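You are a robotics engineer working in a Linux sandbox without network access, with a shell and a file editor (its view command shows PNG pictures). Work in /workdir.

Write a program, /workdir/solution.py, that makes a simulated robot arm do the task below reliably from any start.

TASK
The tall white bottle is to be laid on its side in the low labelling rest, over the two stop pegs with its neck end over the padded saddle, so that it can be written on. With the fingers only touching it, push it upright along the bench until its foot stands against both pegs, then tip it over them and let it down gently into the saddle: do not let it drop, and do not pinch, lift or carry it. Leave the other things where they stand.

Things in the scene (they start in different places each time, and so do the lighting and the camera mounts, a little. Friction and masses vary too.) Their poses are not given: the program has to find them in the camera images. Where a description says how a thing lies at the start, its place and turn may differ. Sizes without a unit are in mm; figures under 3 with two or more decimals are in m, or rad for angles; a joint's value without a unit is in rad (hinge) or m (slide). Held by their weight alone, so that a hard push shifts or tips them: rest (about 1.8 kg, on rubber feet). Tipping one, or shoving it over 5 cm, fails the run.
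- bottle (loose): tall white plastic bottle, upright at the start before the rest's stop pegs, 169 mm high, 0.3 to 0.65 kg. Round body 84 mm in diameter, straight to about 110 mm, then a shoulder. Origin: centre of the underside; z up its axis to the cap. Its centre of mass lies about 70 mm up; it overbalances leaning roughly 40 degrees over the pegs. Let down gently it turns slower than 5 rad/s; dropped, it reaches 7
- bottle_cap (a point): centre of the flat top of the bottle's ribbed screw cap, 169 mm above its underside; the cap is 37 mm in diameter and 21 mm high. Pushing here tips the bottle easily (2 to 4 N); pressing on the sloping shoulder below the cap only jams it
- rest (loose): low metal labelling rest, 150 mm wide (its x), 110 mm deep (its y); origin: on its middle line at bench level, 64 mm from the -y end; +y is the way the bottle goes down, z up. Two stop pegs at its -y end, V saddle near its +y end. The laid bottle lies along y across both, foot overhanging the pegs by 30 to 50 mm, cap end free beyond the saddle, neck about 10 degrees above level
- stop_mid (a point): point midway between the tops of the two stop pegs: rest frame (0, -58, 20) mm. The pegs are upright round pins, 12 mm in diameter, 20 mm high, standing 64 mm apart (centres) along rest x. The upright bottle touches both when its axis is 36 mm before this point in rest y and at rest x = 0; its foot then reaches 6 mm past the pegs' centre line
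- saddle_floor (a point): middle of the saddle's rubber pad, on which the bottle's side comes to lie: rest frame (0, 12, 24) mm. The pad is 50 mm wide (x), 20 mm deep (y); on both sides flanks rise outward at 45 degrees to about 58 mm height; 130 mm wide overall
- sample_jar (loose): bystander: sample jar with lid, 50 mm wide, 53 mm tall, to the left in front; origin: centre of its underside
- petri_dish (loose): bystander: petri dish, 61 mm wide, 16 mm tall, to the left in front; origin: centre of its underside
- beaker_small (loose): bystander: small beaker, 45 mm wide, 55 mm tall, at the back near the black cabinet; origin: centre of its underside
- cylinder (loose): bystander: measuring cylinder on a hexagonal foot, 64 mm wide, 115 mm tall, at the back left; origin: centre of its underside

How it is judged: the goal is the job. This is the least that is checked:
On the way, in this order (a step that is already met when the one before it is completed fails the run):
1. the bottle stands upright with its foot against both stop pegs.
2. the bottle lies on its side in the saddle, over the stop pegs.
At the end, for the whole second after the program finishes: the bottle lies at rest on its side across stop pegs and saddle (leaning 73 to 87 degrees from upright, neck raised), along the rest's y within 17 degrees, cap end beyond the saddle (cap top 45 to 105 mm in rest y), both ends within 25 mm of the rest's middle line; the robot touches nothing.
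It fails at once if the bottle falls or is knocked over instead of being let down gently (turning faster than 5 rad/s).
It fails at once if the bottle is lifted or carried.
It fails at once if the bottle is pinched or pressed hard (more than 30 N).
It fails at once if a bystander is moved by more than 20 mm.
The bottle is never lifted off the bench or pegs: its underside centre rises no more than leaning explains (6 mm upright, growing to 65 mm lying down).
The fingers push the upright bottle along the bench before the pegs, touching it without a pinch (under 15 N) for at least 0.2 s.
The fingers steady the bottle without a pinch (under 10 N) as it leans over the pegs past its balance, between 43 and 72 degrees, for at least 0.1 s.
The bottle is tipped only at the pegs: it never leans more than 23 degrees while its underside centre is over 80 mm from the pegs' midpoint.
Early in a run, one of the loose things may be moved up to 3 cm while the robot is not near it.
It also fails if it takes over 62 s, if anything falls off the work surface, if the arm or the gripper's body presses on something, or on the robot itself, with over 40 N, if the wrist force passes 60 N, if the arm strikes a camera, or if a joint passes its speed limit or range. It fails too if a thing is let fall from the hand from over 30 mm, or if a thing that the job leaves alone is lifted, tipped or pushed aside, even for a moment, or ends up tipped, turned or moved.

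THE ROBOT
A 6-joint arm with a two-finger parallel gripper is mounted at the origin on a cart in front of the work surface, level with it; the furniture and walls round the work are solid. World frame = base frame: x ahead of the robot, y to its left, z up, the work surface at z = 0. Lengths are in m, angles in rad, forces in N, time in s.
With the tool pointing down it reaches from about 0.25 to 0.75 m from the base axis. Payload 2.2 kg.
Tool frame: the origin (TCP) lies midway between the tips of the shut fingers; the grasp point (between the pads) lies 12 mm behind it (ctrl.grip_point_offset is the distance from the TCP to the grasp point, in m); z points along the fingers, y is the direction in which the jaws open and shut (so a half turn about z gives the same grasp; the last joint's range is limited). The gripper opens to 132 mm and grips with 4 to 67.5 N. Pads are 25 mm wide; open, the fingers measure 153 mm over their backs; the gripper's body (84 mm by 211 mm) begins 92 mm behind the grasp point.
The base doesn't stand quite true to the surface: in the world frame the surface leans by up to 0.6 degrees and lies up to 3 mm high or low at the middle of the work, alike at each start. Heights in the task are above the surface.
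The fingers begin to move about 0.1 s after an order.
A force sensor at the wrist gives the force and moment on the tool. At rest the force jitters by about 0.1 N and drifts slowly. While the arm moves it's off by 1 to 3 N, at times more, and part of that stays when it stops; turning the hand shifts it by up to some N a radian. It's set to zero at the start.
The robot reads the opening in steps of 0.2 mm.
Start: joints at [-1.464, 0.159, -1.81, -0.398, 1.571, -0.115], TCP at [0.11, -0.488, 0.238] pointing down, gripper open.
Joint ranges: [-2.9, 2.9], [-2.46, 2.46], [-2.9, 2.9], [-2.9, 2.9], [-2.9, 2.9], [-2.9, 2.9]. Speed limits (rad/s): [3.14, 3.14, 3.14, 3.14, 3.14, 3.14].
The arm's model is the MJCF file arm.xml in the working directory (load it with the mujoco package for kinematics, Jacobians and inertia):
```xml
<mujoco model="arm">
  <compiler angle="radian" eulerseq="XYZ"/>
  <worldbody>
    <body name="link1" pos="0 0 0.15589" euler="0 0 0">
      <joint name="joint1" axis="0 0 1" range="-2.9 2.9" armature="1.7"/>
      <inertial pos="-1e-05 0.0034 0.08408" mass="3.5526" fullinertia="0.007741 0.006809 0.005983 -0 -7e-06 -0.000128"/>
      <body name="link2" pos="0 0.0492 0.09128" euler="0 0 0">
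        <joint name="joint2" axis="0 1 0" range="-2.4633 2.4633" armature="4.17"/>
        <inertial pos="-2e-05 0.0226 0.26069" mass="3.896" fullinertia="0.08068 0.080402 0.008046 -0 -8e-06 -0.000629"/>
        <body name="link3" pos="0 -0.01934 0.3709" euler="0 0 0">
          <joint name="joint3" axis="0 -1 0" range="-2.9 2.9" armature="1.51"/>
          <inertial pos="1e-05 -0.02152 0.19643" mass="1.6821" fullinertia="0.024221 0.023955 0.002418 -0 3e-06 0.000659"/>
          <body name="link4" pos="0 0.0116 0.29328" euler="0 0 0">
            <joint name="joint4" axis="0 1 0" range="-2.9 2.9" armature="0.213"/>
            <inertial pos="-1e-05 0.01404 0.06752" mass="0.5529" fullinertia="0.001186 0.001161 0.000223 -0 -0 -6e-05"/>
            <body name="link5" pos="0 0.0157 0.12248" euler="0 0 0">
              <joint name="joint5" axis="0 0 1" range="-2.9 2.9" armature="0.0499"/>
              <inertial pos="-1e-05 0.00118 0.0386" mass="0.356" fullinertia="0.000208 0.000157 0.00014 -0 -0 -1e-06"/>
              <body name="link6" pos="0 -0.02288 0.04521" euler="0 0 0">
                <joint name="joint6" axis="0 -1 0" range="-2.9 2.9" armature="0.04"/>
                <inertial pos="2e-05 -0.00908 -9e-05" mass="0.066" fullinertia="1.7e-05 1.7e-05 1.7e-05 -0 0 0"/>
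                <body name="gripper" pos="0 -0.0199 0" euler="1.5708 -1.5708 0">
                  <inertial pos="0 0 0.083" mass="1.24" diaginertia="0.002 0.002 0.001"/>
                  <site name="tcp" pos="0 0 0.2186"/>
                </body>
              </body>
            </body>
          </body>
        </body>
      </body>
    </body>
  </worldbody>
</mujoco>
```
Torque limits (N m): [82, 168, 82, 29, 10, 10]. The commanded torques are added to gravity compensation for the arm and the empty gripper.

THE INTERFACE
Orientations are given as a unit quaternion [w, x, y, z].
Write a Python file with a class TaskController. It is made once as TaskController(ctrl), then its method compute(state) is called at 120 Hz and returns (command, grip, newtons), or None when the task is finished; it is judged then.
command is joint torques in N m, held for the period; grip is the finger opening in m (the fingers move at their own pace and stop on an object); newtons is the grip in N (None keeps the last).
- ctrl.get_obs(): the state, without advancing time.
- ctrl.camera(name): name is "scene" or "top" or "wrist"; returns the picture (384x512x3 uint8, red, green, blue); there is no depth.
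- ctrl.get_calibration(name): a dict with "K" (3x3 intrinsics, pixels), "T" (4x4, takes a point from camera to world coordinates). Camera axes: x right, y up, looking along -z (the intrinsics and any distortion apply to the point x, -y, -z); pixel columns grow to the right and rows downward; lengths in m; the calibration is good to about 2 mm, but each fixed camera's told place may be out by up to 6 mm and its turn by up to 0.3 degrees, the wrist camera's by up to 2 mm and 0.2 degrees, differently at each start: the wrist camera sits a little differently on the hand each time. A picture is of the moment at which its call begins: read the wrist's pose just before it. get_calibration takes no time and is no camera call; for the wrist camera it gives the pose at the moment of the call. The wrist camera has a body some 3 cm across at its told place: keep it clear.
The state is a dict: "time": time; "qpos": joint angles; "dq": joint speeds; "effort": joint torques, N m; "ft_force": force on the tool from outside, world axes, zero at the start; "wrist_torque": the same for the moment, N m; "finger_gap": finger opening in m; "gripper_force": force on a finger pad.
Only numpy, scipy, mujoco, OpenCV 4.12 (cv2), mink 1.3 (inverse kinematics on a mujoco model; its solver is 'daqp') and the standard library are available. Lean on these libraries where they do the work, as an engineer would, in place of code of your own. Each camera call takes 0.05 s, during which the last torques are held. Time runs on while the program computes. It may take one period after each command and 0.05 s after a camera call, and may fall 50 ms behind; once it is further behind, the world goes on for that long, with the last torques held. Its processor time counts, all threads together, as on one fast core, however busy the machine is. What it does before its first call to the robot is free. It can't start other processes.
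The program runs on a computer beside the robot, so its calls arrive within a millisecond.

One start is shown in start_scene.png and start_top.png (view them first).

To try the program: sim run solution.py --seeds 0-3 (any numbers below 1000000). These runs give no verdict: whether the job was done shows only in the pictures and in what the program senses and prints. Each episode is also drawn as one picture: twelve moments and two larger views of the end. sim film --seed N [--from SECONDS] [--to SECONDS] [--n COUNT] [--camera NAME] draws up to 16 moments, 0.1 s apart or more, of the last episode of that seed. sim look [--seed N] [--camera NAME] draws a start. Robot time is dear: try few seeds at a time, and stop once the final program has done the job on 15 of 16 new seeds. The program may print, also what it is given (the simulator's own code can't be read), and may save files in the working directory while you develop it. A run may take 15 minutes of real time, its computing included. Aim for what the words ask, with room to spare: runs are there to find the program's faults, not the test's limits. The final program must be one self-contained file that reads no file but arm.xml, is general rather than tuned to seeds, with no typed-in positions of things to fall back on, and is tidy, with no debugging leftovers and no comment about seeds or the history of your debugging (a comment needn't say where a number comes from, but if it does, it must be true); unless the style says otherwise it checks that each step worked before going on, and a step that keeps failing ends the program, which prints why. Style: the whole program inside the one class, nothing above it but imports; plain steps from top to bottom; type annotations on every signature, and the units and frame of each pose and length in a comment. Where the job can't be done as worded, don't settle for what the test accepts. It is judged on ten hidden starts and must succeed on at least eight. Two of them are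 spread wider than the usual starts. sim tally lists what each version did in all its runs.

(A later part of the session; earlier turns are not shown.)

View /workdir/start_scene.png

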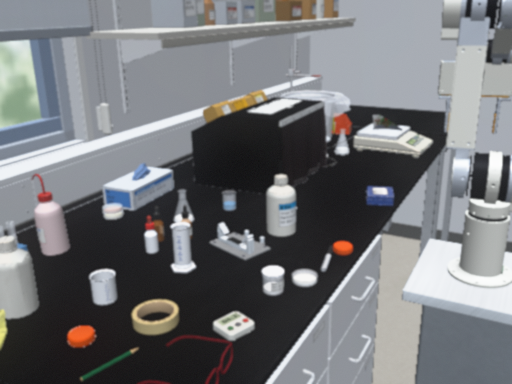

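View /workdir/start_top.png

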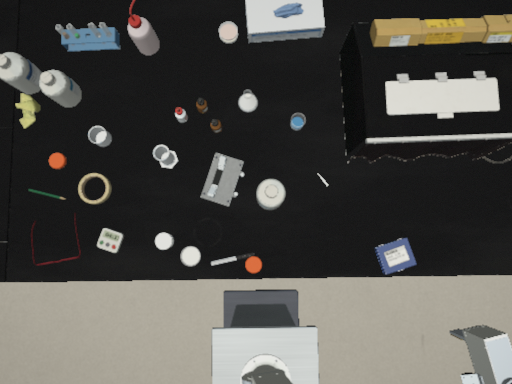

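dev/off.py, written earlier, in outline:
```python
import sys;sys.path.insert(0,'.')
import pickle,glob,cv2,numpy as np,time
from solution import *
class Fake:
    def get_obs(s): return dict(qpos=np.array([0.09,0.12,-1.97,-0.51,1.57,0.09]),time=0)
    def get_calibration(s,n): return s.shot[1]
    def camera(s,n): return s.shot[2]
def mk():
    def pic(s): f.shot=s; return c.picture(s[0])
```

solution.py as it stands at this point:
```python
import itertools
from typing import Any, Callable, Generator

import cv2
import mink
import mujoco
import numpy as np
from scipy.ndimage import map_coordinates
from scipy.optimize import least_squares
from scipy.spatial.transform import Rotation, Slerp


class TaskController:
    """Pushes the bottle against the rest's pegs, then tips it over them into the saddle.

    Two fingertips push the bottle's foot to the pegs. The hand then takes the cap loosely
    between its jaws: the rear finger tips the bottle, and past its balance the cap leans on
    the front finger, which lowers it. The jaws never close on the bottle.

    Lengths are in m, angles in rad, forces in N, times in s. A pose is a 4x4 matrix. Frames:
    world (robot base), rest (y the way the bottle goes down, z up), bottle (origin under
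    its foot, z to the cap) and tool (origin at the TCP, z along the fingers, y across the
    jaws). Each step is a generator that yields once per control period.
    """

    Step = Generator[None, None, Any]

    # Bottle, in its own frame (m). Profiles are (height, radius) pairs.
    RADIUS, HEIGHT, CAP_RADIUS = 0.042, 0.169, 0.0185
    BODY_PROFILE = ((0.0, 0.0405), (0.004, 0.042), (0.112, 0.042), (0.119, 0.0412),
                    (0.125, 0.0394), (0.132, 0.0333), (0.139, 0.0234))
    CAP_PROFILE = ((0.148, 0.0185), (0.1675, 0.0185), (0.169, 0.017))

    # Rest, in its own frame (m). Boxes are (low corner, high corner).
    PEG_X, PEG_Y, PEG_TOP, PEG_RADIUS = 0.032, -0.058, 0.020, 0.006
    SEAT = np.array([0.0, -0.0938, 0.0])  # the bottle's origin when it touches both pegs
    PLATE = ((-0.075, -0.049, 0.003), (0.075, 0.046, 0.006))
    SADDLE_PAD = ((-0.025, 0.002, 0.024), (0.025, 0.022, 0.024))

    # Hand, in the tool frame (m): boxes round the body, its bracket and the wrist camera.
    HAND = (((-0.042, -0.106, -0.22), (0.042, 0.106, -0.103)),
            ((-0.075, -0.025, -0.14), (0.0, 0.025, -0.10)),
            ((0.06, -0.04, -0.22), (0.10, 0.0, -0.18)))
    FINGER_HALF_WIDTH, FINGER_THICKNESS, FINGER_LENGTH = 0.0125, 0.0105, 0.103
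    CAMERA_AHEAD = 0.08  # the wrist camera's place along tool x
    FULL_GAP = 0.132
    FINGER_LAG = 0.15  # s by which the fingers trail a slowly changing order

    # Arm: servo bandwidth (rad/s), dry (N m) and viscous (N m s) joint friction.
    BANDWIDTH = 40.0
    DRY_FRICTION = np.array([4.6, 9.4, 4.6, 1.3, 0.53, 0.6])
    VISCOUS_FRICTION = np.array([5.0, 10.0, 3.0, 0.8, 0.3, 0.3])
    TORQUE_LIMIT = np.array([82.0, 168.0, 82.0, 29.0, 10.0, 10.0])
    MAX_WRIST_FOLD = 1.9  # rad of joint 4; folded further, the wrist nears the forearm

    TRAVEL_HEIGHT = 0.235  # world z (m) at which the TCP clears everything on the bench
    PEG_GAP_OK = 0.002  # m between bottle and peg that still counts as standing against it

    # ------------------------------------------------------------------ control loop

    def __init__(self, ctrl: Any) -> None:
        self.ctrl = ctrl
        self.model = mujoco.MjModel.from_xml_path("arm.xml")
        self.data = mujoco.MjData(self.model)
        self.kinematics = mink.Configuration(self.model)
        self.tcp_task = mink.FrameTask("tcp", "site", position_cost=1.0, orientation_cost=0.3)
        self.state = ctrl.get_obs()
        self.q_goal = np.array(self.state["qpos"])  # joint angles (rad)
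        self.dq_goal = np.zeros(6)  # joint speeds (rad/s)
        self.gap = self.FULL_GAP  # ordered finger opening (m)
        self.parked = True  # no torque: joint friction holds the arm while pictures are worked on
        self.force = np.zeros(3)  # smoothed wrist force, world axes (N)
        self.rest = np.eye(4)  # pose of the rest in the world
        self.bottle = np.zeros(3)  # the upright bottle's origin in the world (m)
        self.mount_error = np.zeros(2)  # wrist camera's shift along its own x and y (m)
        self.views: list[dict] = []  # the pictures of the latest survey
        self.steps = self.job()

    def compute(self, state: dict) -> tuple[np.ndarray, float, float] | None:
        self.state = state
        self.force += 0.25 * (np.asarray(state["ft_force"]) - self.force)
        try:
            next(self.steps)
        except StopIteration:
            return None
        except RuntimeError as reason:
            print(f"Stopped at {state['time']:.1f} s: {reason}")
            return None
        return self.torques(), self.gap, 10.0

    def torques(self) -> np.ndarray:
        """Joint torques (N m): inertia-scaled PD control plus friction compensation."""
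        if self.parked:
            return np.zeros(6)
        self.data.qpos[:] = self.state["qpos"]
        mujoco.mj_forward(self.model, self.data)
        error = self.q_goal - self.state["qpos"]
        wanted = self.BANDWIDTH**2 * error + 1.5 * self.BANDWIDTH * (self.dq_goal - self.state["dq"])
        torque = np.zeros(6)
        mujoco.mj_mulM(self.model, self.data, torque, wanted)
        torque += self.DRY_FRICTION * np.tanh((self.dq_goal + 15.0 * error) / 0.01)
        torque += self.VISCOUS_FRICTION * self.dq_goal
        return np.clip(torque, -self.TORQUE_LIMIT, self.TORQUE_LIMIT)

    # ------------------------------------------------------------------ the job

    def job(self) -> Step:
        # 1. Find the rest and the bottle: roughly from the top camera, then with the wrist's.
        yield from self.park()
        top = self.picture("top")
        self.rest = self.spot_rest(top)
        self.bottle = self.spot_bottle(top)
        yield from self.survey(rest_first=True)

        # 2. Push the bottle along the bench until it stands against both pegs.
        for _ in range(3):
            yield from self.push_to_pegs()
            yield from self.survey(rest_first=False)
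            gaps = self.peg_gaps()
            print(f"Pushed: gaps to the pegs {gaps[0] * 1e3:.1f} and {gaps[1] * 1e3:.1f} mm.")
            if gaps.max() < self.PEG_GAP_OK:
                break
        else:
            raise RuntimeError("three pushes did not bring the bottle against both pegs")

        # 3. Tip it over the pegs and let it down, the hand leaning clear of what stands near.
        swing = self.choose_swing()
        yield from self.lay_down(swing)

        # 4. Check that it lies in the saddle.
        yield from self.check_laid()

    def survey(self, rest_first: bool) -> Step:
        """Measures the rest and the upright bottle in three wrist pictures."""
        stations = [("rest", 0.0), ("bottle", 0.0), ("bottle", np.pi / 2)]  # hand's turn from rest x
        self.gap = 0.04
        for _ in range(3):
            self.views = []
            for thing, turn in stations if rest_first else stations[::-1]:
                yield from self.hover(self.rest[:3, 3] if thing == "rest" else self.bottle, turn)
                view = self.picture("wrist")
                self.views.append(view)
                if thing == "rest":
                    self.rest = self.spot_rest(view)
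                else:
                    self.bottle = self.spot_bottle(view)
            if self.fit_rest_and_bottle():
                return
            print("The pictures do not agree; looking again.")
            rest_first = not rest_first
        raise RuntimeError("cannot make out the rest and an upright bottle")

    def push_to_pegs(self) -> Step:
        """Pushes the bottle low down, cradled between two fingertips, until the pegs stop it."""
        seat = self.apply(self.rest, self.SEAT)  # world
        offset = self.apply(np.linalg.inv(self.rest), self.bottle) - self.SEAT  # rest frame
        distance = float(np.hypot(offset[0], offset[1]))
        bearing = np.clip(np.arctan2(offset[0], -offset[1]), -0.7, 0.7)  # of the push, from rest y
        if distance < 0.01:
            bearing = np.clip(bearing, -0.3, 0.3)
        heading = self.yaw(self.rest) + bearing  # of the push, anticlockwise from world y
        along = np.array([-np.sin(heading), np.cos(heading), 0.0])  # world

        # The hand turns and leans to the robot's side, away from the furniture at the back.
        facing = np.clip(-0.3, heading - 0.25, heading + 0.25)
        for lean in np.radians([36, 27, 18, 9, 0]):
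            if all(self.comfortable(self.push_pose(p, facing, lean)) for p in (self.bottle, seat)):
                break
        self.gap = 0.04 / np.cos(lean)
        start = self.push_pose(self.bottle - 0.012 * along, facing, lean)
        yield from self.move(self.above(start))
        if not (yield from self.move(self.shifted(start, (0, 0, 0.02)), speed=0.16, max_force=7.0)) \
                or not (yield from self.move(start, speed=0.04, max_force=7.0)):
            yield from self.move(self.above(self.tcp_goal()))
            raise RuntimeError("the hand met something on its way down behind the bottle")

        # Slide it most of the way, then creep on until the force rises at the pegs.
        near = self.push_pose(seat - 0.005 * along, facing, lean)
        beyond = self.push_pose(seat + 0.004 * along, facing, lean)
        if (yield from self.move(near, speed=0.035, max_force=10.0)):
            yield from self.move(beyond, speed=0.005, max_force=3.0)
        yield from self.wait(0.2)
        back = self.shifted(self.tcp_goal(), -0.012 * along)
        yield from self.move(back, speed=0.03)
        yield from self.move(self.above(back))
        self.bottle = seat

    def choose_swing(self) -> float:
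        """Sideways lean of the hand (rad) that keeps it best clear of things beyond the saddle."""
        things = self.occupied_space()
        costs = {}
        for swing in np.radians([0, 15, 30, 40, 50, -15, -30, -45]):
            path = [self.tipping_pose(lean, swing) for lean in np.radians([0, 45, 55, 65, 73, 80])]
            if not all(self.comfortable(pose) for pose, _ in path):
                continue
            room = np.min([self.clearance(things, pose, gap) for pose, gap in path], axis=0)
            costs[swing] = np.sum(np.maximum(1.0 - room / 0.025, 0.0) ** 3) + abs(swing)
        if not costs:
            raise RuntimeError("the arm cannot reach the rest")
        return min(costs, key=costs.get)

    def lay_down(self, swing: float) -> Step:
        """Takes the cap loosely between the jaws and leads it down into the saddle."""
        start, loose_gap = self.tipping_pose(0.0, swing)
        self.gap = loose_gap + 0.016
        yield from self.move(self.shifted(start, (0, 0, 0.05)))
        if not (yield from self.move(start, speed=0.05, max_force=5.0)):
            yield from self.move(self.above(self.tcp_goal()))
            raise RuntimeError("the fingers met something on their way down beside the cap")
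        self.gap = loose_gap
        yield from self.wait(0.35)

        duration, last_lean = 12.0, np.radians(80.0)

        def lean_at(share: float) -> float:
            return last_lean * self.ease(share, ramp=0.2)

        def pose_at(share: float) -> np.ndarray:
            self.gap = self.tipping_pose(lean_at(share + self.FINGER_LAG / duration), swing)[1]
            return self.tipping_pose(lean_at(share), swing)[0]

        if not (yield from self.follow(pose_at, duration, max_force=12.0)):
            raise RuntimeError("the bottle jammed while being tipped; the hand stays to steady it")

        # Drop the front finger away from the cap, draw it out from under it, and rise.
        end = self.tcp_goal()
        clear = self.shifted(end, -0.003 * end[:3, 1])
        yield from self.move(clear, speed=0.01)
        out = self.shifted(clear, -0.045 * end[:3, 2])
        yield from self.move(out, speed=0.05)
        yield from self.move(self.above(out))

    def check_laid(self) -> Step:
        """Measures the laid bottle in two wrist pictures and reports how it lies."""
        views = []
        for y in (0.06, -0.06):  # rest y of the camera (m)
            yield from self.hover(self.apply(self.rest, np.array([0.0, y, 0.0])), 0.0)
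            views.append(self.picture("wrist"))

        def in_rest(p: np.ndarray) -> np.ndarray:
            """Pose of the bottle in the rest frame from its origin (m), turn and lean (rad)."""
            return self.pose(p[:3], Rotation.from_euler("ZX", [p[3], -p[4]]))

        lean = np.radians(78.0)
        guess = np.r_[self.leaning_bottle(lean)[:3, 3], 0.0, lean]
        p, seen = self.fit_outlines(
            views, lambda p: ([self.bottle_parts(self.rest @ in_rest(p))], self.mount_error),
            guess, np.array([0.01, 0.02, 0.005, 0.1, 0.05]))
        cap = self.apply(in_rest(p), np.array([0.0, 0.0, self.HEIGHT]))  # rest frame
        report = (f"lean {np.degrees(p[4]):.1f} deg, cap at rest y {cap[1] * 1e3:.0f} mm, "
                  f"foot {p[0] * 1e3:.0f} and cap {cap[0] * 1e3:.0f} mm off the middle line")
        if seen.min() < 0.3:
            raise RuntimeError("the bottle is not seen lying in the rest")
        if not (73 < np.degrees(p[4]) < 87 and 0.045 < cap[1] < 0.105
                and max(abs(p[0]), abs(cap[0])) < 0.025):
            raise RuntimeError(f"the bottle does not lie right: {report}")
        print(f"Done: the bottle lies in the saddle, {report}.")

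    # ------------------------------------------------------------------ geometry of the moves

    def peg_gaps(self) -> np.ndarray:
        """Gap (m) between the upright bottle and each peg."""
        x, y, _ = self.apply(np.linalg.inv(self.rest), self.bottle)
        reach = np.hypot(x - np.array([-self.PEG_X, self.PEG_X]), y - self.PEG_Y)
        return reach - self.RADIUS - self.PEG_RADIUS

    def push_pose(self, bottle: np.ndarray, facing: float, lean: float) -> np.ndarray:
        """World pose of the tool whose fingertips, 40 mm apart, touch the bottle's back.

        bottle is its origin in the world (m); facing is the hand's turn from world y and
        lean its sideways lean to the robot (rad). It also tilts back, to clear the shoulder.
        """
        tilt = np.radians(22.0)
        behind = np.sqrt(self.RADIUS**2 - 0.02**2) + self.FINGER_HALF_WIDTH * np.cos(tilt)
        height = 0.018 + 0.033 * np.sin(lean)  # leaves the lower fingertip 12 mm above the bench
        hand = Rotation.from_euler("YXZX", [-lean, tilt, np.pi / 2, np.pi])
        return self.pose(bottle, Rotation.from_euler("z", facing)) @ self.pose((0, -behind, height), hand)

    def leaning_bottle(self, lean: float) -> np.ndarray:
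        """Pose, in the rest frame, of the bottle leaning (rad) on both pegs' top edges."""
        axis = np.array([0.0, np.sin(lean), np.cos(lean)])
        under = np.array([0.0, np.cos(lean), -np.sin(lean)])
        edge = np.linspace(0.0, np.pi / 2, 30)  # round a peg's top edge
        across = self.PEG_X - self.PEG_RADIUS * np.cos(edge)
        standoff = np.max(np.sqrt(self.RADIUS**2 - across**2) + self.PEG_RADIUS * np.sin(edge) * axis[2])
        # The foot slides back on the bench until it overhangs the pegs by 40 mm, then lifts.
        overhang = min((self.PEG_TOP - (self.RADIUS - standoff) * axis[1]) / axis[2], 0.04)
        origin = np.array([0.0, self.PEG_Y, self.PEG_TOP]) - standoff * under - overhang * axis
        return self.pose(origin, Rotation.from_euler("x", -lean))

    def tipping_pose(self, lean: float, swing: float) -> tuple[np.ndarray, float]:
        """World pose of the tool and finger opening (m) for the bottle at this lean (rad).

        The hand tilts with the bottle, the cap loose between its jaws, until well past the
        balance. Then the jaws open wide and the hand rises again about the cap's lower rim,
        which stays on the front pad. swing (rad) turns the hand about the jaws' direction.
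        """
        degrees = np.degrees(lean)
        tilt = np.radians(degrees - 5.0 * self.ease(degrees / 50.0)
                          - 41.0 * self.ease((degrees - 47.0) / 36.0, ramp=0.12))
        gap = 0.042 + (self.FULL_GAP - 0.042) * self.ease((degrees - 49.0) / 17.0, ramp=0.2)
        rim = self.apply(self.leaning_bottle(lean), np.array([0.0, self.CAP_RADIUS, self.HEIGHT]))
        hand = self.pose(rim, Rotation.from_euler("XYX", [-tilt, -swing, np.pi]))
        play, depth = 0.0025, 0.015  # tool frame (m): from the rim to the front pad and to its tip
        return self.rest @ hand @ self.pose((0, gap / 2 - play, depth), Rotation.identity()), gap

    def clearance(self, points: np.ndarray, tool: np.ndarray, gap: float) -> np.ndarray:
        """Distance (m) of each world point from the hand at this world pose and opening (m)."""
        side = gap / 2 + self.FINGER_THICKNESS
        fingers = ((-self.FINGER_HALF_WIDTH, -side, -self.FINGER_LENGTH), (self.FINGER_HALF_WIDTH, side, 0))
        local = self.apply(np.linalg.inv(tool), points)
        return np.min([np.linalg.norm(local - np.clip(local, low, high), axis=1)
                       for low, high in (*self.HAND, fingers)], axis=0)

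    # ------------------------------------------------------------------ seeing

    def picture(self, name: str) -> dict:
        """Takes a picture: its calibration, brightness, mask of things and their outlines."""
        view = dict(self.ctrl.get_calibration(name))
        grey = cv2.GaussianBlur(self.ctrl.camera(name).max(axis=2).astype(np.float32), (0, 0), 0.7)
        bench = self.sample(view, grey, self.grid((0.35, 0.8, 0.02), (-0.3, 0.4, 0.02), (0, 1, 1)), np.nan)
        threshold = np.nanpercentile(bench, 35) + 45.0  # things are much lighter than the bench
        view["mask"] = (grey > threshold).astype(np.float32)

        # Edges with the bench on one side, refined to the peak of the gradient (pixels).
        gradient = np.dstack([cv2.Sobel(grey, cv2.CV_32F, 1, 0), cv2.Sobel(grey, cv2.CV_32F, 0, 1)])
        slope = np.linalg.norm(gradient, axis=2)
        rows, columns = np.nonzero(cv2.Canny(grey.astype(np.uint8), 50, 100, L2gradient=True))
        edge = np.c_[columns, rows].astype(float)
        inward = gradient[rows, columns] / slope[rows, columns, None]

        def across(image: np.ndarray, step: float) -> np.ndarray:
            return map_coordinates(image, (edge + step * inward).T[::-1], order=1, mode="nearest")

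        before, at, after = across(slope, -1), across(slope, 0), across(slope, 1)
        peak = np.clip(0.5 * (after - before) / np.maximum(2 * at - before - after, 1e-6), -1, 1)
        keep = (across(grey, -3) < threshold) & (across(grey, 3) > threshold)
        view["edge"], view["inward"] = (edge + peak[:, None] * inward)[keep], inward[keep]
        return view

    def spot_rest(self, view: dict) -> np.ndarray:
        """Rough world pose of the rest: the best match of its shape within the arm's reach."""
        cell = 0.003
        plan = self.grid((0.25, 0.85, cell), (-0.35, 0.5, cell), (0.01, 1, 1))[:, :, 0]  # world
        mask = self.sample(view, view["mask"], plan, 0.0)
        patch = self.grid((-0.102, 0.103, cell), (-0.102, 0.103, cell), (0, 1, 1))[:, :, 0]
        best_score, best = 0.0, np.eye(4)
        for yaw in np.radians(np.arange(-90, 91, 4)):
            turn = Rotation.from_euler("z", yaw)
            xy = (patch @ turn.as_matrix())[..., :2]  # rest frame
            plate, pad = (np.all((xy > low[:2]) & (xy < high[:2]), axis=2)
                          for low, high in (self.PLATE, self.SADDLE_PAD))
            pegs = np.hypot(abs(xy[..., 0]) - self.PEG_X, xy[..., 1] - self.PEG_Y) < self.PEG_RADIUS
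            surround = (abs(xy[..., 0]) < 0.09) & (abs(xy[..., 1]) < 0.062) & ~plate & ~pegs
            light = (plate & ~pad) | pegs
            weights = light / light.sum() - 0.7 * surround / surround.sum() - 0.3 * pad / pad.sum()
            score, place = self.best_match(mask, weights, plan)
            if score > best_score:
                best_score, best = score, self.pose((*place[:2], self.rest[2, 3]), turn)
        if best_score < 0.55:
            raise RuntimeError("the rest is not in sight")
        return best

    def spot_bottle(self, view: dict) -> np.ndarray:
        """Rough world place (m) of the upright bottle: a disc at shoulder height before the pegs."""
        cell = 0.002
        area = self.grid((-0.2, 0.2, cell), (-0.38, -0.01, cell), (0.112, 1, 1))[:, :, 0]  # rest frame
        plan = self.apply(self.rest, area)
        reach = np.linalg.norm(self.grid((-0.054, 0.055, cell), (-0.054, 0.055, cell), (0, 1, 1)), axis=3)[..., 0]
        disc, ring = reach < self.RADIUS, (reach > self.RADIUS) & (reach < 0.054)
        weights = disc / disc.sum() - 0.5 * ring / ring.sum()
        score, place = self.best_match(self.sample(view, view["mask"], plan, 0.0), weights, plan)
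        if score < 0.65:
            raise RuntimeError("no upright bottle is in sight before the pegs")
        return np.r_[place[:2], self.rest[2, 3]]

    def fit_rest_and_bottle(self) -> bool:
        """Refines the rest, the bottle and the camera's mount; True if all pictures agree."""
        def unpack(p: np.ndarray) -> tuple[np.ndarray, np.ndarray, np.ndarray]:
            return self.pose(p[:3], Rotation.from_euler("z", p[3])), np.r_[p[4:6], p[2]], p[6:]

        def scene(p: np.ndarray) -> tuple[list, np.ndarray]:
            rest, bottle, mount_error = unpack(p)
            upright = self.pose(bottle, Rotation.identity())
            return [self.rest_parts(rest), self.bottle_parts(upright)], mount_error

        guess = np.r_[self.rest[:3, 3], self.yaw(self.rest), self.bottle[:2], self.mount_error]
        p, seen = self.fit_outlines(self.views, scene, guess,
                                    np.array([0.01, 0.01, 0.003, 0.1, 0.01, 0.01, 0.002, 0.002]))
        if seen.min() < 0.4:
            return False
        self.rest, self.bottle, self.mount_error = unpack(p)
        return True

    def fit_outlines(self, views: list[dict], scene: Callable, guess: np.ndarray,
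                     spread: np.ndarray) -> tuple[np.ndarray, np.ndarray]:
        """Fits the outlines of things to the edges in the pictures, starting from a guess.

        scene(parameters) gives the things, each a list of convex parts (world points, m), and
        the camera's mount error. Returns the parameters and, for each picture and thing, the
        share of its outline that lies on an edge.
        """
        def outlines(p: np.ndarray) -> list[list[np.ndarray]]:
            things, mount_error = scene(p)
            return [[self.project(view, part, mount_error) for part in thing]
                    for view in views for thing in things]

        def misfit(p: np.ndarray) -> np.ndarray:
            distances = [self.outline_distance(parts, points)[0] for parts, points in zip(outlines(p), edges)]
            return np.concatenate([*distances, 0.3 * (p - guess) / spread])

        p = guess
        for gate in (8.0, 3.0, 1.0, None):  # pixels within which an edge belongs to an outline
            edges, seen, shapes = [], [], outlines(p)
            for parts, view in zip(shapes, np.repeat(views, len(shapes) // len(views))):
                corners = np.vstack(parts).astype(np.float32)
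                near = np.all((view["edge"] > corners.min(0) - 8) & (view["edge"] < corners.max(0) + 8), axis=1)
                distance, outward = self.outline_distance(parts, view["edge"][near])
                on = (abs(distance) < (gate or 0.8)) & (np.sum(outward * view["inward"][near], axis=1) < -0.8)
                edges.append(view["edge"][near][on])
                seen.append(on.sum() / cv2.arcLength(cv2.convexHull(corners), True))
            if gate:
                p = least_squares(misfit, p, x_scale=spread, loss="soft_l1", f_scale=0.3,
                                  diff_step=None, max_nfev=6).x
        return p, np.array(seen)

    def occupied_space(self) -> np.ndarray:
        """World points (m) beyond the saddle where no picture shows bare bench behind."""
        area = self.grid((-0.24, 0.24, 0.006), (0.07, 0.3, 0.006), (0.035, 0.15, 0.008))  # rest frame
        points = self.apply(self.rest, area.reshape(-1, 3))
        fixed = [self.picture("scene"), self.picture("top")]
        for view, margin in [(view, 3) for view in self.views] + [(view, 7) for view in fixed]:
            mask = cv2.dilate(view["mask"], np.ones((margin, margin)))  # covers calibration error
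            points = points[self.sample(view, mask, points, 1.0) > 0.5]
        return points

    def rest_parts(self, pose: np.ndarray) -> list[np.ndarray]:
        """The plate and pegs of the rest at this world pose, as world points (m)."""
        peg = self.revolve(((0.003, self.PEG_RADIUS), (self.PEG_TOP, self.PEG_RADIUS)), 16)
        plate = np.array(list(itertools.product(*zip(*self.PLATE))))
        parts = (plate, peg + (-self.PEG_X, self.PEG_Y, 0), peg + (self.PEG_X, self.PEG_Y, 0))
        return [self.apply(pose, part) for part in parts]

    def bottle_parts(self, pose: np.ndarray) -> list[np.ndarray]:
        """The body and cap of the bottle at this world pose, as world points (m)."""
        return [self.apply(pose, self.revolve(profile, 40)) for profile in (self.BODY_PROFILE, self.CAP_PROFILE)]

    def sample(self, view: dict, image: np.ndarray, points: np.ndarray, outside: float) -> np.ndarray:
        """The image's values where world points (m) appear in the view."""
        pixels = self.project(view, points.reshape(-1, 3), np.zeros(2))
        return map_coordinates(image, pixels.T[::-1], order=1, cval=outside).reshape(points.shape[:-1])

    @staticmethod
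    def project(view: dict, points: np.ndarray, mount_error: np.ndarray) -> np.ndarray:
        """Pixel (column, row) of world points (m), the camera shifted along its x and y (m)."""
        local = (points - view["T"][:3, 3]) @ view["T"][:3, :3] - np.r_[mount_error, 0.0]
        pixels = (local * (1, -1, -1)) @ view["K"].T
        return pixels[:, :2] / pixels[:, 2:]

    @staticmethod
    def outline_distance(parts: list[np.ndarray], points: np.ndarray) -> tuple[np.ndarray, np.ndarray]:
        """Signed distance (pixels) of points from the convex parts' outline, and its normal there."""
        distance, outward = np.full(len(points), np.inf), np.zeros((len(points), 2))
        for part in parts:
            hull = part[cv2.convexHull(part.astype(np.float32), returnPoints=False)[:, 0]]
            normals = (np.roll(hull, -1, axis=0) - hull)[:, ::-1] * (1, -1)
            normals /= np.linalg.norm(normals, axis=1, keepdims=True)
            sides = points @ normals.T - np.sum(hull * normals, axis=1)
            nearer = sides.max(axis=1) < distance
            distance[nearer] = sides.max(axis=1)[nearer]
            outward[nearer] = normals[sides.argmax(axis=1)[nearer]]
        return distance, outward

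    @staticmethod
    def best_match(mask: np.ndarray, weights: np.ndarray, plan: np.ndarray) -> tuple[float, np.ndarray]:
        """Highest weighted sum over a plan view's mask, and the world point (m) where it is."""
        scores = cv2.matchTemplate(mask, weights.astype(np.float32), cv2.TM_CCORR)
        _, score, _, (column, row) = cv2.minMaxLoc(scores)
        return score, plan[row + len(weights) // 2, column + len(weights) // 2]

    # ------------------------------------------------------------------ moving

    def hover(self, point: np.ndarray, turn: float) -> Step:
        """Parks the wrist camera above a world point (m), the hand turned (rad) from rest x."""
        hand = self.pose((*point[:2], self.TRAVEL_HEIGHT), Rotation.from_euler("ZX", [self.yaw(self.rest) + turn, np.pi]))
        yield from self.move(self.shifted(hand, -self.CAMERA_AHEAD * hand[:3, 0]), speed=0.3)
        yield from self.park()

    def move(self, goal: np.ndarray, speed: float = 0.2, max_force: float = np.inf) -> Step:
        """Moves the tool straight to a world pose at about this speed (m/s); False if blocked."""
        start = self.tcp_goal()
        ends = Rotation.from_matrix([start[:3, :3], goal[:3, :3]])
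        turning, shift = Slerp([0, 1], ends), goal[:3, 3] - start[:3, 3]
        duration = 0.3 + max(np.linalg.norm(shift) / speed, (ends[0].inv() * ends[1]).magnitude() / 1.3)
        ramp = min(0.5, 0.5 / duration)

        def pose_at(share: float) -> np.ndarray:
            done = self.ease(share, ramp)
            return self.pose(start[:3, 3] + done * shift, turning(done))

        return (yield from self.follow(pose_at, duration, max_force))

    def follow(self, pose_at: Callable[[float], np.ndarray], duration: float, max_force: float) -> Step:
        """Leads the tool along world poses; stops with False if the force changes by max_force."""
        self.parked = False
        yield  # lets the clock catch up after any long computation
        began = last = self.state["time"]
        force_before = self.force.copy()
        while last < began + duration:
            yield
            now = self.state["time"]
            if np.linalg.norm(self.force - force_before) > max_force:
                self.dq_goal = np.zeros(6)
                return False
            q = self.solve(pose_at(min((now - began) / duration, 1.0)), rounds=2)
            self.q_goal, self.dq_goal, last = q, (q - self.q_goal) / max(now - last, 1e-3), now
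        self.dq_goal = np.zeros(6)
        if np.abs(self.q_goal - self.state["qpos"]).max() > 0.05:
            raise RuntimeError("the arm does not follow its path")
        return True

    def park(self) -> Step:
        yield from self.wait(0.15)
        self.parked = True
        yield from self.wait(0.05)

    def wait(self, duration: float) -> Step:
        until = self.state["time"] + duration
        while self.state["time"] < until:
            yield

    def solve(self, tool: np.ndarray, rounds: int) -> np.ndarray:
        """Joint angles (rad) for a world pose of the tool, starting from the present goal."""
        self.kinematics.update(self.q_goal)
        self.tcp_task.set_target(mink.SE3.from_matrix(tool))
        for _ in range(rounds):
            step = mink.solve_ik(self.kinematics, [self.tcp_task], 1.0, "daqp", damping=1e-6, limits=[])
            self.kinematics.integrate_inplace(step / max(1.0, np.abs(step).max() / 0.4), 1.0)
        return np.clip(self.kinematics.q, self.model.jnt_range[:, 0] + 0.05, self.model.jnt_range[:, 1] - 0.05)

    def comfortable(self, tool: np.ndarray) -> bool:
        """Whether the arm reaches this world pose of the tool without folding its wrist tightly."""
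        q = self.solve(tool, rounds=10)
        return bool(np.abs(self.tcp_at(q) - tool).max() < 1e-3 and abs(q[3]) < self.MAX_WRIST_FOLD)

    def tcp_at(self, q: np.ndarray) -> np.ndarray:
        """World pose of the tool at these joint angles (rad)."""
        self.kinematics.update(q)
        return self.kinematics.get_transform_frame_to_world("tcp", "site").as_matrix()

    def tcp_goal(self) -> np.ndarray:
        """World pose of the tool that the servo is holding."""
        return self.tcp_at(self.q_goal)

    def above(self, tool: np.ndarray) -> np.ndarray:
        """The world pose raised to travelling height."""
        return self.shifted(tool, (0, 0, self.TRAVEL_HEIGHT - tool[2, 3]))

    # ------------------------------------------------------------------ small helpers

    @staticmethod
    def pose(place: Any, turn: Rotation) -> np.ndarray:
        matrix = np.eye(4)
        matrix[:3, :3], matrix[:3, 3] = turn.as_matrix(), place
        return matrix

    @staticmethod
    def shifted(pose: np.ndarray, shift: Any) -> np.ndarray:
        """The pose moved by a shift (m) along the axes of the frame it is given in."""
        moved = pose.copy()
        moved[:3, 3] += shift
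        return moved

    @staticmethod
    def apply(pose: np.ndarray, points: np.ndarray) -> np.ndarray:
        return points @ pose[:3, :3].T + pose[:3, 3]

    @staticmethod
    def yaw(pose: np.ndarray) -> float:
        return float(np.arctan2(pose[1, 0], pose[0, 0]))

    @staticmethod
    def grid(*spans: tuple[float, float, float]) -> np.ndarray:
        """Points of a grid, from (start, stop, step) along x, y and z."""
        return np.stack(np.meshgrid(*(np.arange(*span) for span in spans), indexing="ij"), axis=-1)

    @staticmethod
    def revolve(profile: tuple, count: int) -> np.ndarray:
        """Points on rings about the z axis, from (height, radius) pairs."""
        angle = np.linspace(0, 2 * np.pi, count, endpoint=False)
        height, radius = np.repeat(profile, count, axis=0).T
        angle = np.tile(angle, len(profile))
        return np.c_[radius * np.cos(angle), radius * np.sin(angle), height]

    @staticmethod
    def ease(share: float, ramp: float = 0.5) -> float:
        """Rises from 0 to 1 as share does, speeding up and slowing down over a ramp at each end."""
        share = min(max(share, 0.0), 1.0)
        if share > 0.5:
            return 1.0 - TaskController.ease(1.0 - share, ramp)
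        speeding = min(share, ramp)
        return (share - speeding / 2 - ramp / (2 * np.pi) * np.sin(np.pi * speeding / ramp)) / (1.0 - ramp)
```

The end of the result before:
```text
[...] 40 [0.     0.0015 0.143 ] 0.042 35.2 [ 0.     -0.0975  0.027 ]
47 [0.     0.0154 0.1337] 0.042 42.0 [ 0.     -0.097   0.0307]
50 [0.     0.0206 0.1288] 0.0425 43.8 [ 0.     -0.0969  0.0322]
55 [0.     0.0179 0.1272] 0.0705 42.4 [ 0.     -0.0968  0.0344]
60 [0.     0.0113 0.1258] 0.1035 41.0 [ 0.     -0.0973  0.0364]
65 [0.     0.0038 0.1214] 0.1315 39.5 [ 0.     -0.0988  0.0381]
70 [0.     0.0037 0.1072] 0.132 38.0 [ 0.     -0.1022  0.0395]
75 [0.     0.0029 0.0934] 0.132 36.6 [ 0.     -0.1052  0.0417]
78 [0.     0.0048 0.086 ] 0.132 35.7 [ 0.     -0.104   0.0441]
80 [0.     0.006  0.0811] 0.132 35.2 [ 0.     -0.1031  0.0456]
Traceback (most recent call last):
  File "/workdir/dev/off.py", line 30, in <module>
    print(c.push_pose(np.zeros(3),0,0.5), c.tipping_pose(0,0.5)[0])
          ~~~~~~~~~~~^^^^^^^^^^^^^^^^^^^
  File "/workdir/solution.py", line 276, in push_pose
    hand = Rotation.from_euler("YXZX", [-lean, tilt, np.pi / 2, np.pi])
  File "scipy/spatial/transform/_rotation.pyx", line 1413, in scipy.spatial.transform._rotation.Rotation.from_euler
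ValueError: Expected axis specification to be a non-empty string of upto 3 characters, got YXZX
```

```bash
cd /workdir; python - <<'E'
s=open('solution.py').read()
s=s.replace('''hand = Rotation.from_euler("YXZX", [-lean, tilt, np.pi / 2, np.pi])''','''hand = Rotation.from_euler("YXZ", [-lean, tilt + np.pi, -np.pi / 2])''')
open('solution.py','w').write(s)
E
cat > dev/bias.py <<'E'
from off import *
sh,log=pickle.load(open(glob.glob('data/p1*')[0],'rb'))
c,pic=mk();W=[s for s in sh if s[0]=='wrist']
v=pic(sh[0]);c.rest=c.spot_rest(v);c.bottle=c.spot_bottle(v)
print(c.push_pose(np.zeros(3),0,0.5), c.tipping_pose(0,0.5)[0])
for bias in (0,.15,.3,.45):
    views=[pic(W[i]) for i in (0,1,2,3,4)]
    for v in views: v['edge']=v['edge']+bias*v['inward']
    def scene(p):
        c.PLATE=((-p[8],p[9],p[11]),(p[8],p[10],p[12]))
        return [c.rest_parts(c.pose(p[:3],Rotation.from_euler('z',p[3]))),c.bottle_parts(c.pose(np.r_[p[4:6],p[2]+p[13]],Rotation.identity()))],p[6:8]
    g=np.r_[.516,.176,.002,-.39,.4675,.0246,0,0,.075,-.049,.046,.003,.006,0]
    for k in range(3): g,seen=c.fit_outlines(views,scene,g,np.r_[.01,.01,.01,.1,.01,.01,np.full(8,.003)])
    th,me=scene(g);r=[]
    for v in views:
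        for t in th:
            d,o=c.outline_distance([c.project(v,p,me) for p in t],v['edge']);d=d[abs(d)<1];r.append((np.median(d),np.std(d)))
    print(bias,g,'\n',np.array(r).T.round(2))
E
python dev/bias.py
cat > dev/phys.py <<'E'
from off import *
import itertools
c,_=mk()
def build(mu,mup,mass,mub=None):
    V=c.revolve(((0,.040),(.003,.042))+c.BODY_PROFILE[2:]+((.147,.016),),32)
    xml=f'''<mujoco><option timestep="0.001" cone="elliptic" impratio="10" integrator="implicitfast"/><asset><mesh name="b" vertex="{' '.join(map(str,V.ravel()))}"/></asset>
<default><geom solref="0.005 1" friction="0.01"/></default><worldbody><geom type="plane" size="1 1 1" friction="{mub or mu}"/>
<geom type="cylinder" pos=".032 -.058 .01" size=".006 .01" friction="{mu}"/><geom type="cylinder" pos="-.032 -.058 .01" size=".006 .01" friction="{mu}"/>
<geom name="pad" type="box" pos="0 .012 .012" size=".025 .01 .012" friction="0.9"/>
<body name="bot" pos="0 -.094 0"><freejoint/><inertial pos="0 0 .07" mass="{mass}" diaginertia="{mass*.0022} {mass*.0022} {mass*.0008}"/><geom name="body" type="mesh" mesh="b"/><geom name="cap" type="cylinder" pos="0 0 .1585" size=".0185 .0105"/></body>
<body name="m0" mocap="true"/><body name="m1" mocap="true"/>
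<body name="f0" gravcomp="1"><freejoint/><inertial pos="0 0 0" mass="5" diaginertia=".05 .05 .05"/><geom name="f0" type="box" size=".0125 .00525 .05" pos="0 0 -.05" friction="{mup}"/></body>
<body name="f1" gravcomp="1"><freejoint/><inertial pos="0 0 0" mass="5" diaginertia=".05 .05 .05"/><geom name="f1" type="box" size=".0125 .00525 .05" pos="0 0 -.05" friction="{mup}"/></body>
</worldbody><equality><weld body1="m0" body2="f0" solref="0.01 1"/><weld body1="m1" body2="f1" solref="0.01 1"/></equality></mujoco>'''
    return mujoco.MjModel.from_xml_string(xml)
def run(mu,mup,swing,err=(0,0,0),mass=.5,verbose=False):
    m=build(mu,mup,mass);d=mujoco.MjData(m);c.rest=np.eye(4);c.rest[:3,3]=err;T=7
    def put(u):
        P,g=c.tipping_pose(np.radians(80)*c.ease(u,.2),swing);q=Rotation.from_matrix(P[:3,:3]).as_quat(scalar_first=True)
        for i,sg in enumerate((-1,1)): d.mocap_pos[i]=P[:3,3]+sg*(g/2+.00525)*P[:3,1];d.mocap_quat[i]=q
        return P
    put(0)
    for i in range(2): d.qpos[7+7*i:14+7*i]=np.r_[d.mocap_pos[i],d.mocap_quat[i]]
    wmax=0;Fm=np.zeros(2);both=0;dmin=1;rear=1;f=np.zeros(6);Fs=np.zeros(2);wat=0
    gid=[m.geom('f0').id,m.geom('f1').id]
    for k in range(int((T+.5)*200)):
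        P=put(d.time/T);mujoco.mj_step(m,d,5);R=d.xmat[1].reshape(3,3);lean=np.degrees(np.arccos(R[2,2]));w=np.linalg.norm(d.qvel[3:6])
        if w>wmax:wmax,wat=w,lean
        F=np.zeros(2)
        for i,ct in enumerate(d.contact):
            for j in range(2):
                if gid[j] in ct.geom: mujoco.mj_contactForce(m,d,i,f);F[j]+=np.linalg.norm(f[:3])
        Fs+=.2*(F-Fs);Fm=np.maximum(Fm,Fs);both+=F.min()>.05
        rim=c.apply(np.linalg.inv(P),d.xpos[1]+R[:,2]*.169+.0185*np.array([0,R[2,2],-R[1,2]]))
        if 45<lean<77:dmin=min(dmin,-rim[2])
        if lean>56 : rear=min(rear,*(mujoco.mj_geomDistance(m,d,gid[1],m.geom(n).id,.05,None) for n in('body','cap')))
        if verbose and k%50==0:print(round(d.time,2),round(lean,1),F.round(2),(rim*1e3).round(1),(d.xpos[1]*1e3).round(1),round(min(mujoco.mj_geomDistance(m,d,gid[1],m.geom('body').id,.05,None),1)*1e3,1))
    cap=d.xpos[1]+R[:,2]*.169
    print(f'mu {mu} pad {mup} sw {swing:.2f} err {err}: w {wmax:.2f}@{wat:.0f} F {Fm.round(1)} both {both} depth {dmin*1e3:.1f} rear {rear*1e3:.1f} lean {lean:.1f} cap {(cap*1e3).round(0)} foot {(d.xpos[1]*1e3).round(0)}')
if __name__=='__main__':
    run(.4,1,0,verbose=True)
    for mu,mup in itertools.product((.2,.35,.6,.9),(.5,1.)): run(mu,mup,0)
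    for sw in(0,.8):
        for e in((.003,0,0),(-.003,0,0),(0,.003,0),(0,-.003,0),(0,0,.003),(0,0,-.003)): run(.4,1,sw,e)
E
python dev/phys.py
```

```text
[[-0.1796  0.8776  0.4445  0.    ]
 [ 0.9272 -0.      0.3746 -0.0485]
 [ 0.3287  0.4794 -0.8137  0.0338]
 [ 0.      0.      0.      1.    ]] [[ 0.8137 -0.3746  0.4445  0.4915]
 [-0.3287 -0.9272 -0.1796  0.0884]
 [ 0.4794  0.     -0.8776  0.1558]
 [ 0.      0.      0.      1.    ]]
0 [ 0.5162  0.1762  0.0055 -0.3897  0.4674  0.0246  0.0004  0.0004  0.0756 -0.049   0.046   0.0007  0.0019 -0.002 ] 
 [[ 0.23  0.24  0.05  0.15 -0.18 -0.05  0.02  0.08  0.05  0.24]
 [ 0.23  0.14  0.21  0.21  0.23  0.17  0.23  0.29  0.26  0.27]]
0.15 [ 0.5163  0.1764  0.0054 -0.3897  0.4673  0.0244  0.0004  0.0004  0.0754 -0.049   0.0455  0.0007  0.0019 -0.0025] 
 [[ 0.19  0.15  0.06  0.1  -0.16 -0.12  0.01  0.04  0.05  0.15]
 [ 0.23  0.14  0.2   0.2   0.22  0.17  0.21  0.27  0.25  0.17]]
0.3 [ 0.5164  0.1767  0.0051 -0.3897  0.4672  0.0242  0.0003  0.0005  0.0752 -0.049   0.0451  0.0008  0.0021 -0.003 ] 
 [[ 0.15  0.06  0.06  0.03 -0.15 -0.19 -0.02 -0.    0.05  0.04]
 [ 0.23  0.16  0.2   0.2   0.22  0.18  0.22  0.26  0.24  0.16]]
0.45 [ 0.5165  0.1769  0.0045 -0.3897  0.4671  0.024   0.0003  0.0005  0.075  -0.049   0.0447  0.0011  0.0026 -0.0032] 
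 [[ 0.11 -0.04  0.06 -0.01 -0.14 -0.24 -0.04 -0.04  0.06 -0.07]
 [ 0.23  0.19  0.2   0.19  0.23  0.19  0.23  0.25  0.22  0.26]]
0.01 0.0 [0. 0.] [ -0.  -18.3 -15. ] [  0. -94.  -0.] 8.5
0.26 0.0 [0. 0.] [ -0.  -18.  -14.9] [ -0. -94.  -0.] 8.5
0.51 0.0 [0. 0.] [ -0.  -16.4 -14.7] [ -0. -94.  -0.] 8.4
0.76 1.0 [0.  1.1] [  0.  -15.6 -14.5] [ -0.1 -94.    0.7] 8.6
1.01 3.4 [0.   1.41] [ -0.  -15.5 -14.4] [  0.  -94.7   2.4] 8.7
1.25 6.6 [0. 2.] [ -0.  -15.3 -14.3] [  0.  -95.6   4.6] 8.7
1.5 10.1 [0.   3.12] [ -0.  -15.3 -14.2] [  0.  -96.4   7. ] 8.6
1.75 13.7 [0.   2.45] [ -0.  -15.3 -14.1] [  0.  -97.1   9.5] 8.4
2.0 17.3 [0.   2.64] [ -0.  -15.4 -14.1] [  0.  -97.6  11.9] 8.1
2.25 21.0 [0.   2.32] [ -0.  -15.6 -14. ] [  0.  -98.   14.3] 7.7
2.5 24.6 [0.   1.41] [ -0.  -15.8 -14. ] [  0.  -98.2  16.6] 7.3
2.75 28.3 [0.   1.84] [ -0.  -16.  -13.9] [  0.  -98.3  18.9] 6.9
3.0 31.9 [0.   0.36] [ -0.  -16.2 -13.8] [  0.  -98.4  21.1] 6.6
3.25 36.1 [0. 0.] [ -0.  -17.6 -13.7] [  0.  -98.4  23.5] 6.5
3.5 40.7 [0.49 0.  ] [ -0.  -20.3 -13.4] [  0.  -98.3  26.1] 0.0
3.75 44.2 [0. 0.] [ -0.  -20.3 -13.2] [  0.  -98.2  27.9] 0.0
4.0 47.8 [0.74 0.  ] [ -0.  -20.3 -12.9] [  0.  -98.2  29.6] 7.6
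4.25 51.4 [0.93 0.  ] [ -0.  -21.4 -12.5] [  0.  -98.4  31.3] 7.4
4.5 55.1 [1.13 0.  ] [ -0.  -32.2 -12. ] [  0.  -98.7  32.8] 14.2
4.75 58.9 [1.23 0.  ] [ -0.  -44.1 -11.5] [  0.  -99.2  34.4] 23.7
5.01 62.6 [0.95 0.  ] [ -0.  -55.9 -11.1] [   0.  -100.    35.9] 39.0
5.26 66.4 [1.41 0.  ] [ -0.  -65.3 -10.7] [   0.  -101.3   37.4] 50.0
5.51 70.2 [1.09 0.  ] [ -0.  -65.6 -10.4] [  -0.  -103.3   38.9] 46.7
5.76 74.0 [2.1 0. ] [ -0.  -65.7 -10.4] [   0.  -106.7   40.3] 39.8
6.01 77.5 [0.91 0.  ] [ -0.  -65.6  -9.7] [   0.  -107.4   42.7] 33.0
6.26 77.5 [0. 0.] [ -0.  -60.9 -12.8] [   0.  -107.4   42.7] 26.1
6.51 77.5 [0. 0.] [ -0.  -58.2 -14.9] [   0.  -107.4   42.7] 0.0
6.76 77.5 [0. 0.] [ -0.  -57.1 -15.7] [   0.  -107.4   42.7] 20.0
7.01 77.5 [0. 0.] [ -0.  -56.9 -15.9] [   0.  -107.4   42.7] 0.0
7.26 77.5 [0. 0.] [ -0.  -56.9 -15.9] [   0.  -107.4   42.7] 19.8
mu 0.4 pad 1 sw 0.00 err (0, 0, 0): w 0.86@38 F [1.5 3.4] both 0 depth 9.8 rear 0.0 lean 77.5 cap [-0. 58. 79.] foot [   0. -107.   43.]
mu 0.2 pad 0.5 sw 0.00 err (0, 0, 0): w 1.79@77 F [2.8 1.5] both 0 depth -1.1 rear 0.0 lean 77.5 cap [-0. 49. 77.] foot [   0. -116.   41.]
mu 0.2 pad 1.0 sw 0.00 err (0, 0, 0): w 1.54@77 F [1.6 2.5] both 0 depth -0.8 rear 0.0 lean 77.5 cap [-0. 50. 78.] foot [   0. -115.   41.]
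mu 0.35 pad 0.5 sw 0.00 err (0, 0, 0): w 0.82@37 F [1.3 1.9] both 0 depth 7.9 rear 0.0 lean 77.5 cap [-0. 56. 79.] foot [   0. -109.   42.]
mu 0.35 pad 1.0 sw 0.00 err (0, 0, 0): w 0.73@37 F [1.8 3.1] both 0 depth 9.4 rear 0.0 lean 77.5 cap [ 0. 57. 79.] foot [  -0. -108.   43.]
mu 0.6 pad 0.5 sw 0.00 err (0, 0, 0): w 0.71@40 F [3.2 2.8] both 0 depth 11.8 rear 0.0 lean 77.5 cap [-0. 70. 82.] foot [  0. -95.  45.]
mu 0.6 pad 1.0 sw 0.00 err (0, 0, 0): w 0.72@40 F [4.  5.4] both 0 depth 11.6 rear 0.0 lean 77.5 cap [ 0. 60. 80.] foot [  -0. -105.   43.]
mu 0.9 pad 0.5 sw 0.00 err (0, 0, 0): w 1.00@38 F [ 3.2 20.7] both 0 depth 14.3 rear 0.0 lean 75.1 cap [ 0. 75. 89.] foot [ -0. -88.  46.]
mu 0.9 pad 1.0 sw 0.00 err (0, 0, 0): w 0.92@37 F [ 5.9 36.5] both 0 depth 14.3 rear 0.0 lean 76.2 cap [ 0. 73. 86.] foot [ -0. -91.  46.]
mu 0.4 pad 1 sw 0.00 err (0.003, 0, 0): w 0.70@37 F [1.5 3.4] both 0 depth 9.5 rear 0.0 lean 77.5 cap [-0. 57. 79.] foot [   0. -108.   43.]
mu 0.4 pad 1 sw 0.00 err (-0.003, 0, 0): w 0.81@37 F [1.5 3.4] both 0 depth 9.7 rear 0.0 lean 77.5 cap [ 0. 58. 79.] foot [  -0. -107.   43.]
mu 0.4 pad 1 sw 0.00 err (0, 0.003, 0): w 0.79@38 F [1.4 2.7] both 0 depth 6.7 rear 0.0 lean 77.5 cap [-0. 58. 79.] foot [   0. -107.   43.]
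mu 0.4 pad 1 sw 0.00 err (0, -0.003, 0): w 0.76@38 F [2.1 5.2] both 0 depth 13.0 rear 0.0 lean 77.5 cap [-0. 58. 79.] foot [   0. -107.   43.]
mu 0.4 pad 1 sw 0.00 err (0, 0, 0.003): w 0.85@38 F [2.  3.3] both 0 depth 8.4 rear 0.0 lean 77.5 cap [-0. 58. 79.] foot [   0. -107.   43.]
mu 0.4 pad 1 sw 0.00 err (0, 0, -0.003): w 0.69@37 F [1.5 3.8] both 0 depth 11.3 rear 0.0 lean 77.5 cap [-0. 58. 79.] foot [   0. -107.   43.]
mu 0.4 pad 1 sw 0.80 err (0.003, 0, 0): w 0.70@37 F [1.5 3.7] both 0 depth 13.7 rear 0.0 lean 77.5 cap [-0. 58. 79.] foot [   0. -107.   43.]
mu 0.4 pad 1 sw 0.80 err (-0.003, 0, 0): w 0.73@37 F [1.4 3.7] both 0 depth 9.1 rear 0.0 lean 77.5 cap [ 0. 58. 79.] foot [  -0. -107.   43.]
mu 0.4 pad 1 sw 0.80 err (0, 0.003, 0): w 0.86@38 F [2.1 2.8] both 0 depth 9.2 rear 0.0 lean 77.5 cap [-0. 58. 79.] foot [   0. -107.   43.]
mu 0.4 pad 1 sw 0.80 err (0, -0.003, 0): w 0.71@38 F [2.4 5.1] both 0 depth 13.9 rear 0.0 lean 77.5 cap [-0. 58. 79.] foot [   0. -107.   43.]
mu 0.4 pad 1 sw 0.80 err (0, 0, 0.003): w 0.90@38 F [1.9 3.3] both 0 depth 10.6 rear 0.0 lean 77.5 cap [-0. 58. 79.] foot [   0. -107.   43.]
mu 0.4 pad 1 sw 0.80 err (0, 0, -0.003): w 0.78@37 F [1.3 3.8] both 0 depth 12.6 rear 0.0 lean 77.5 cap [-0. 58. 79.] foot [   0. -107.   43.]
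```

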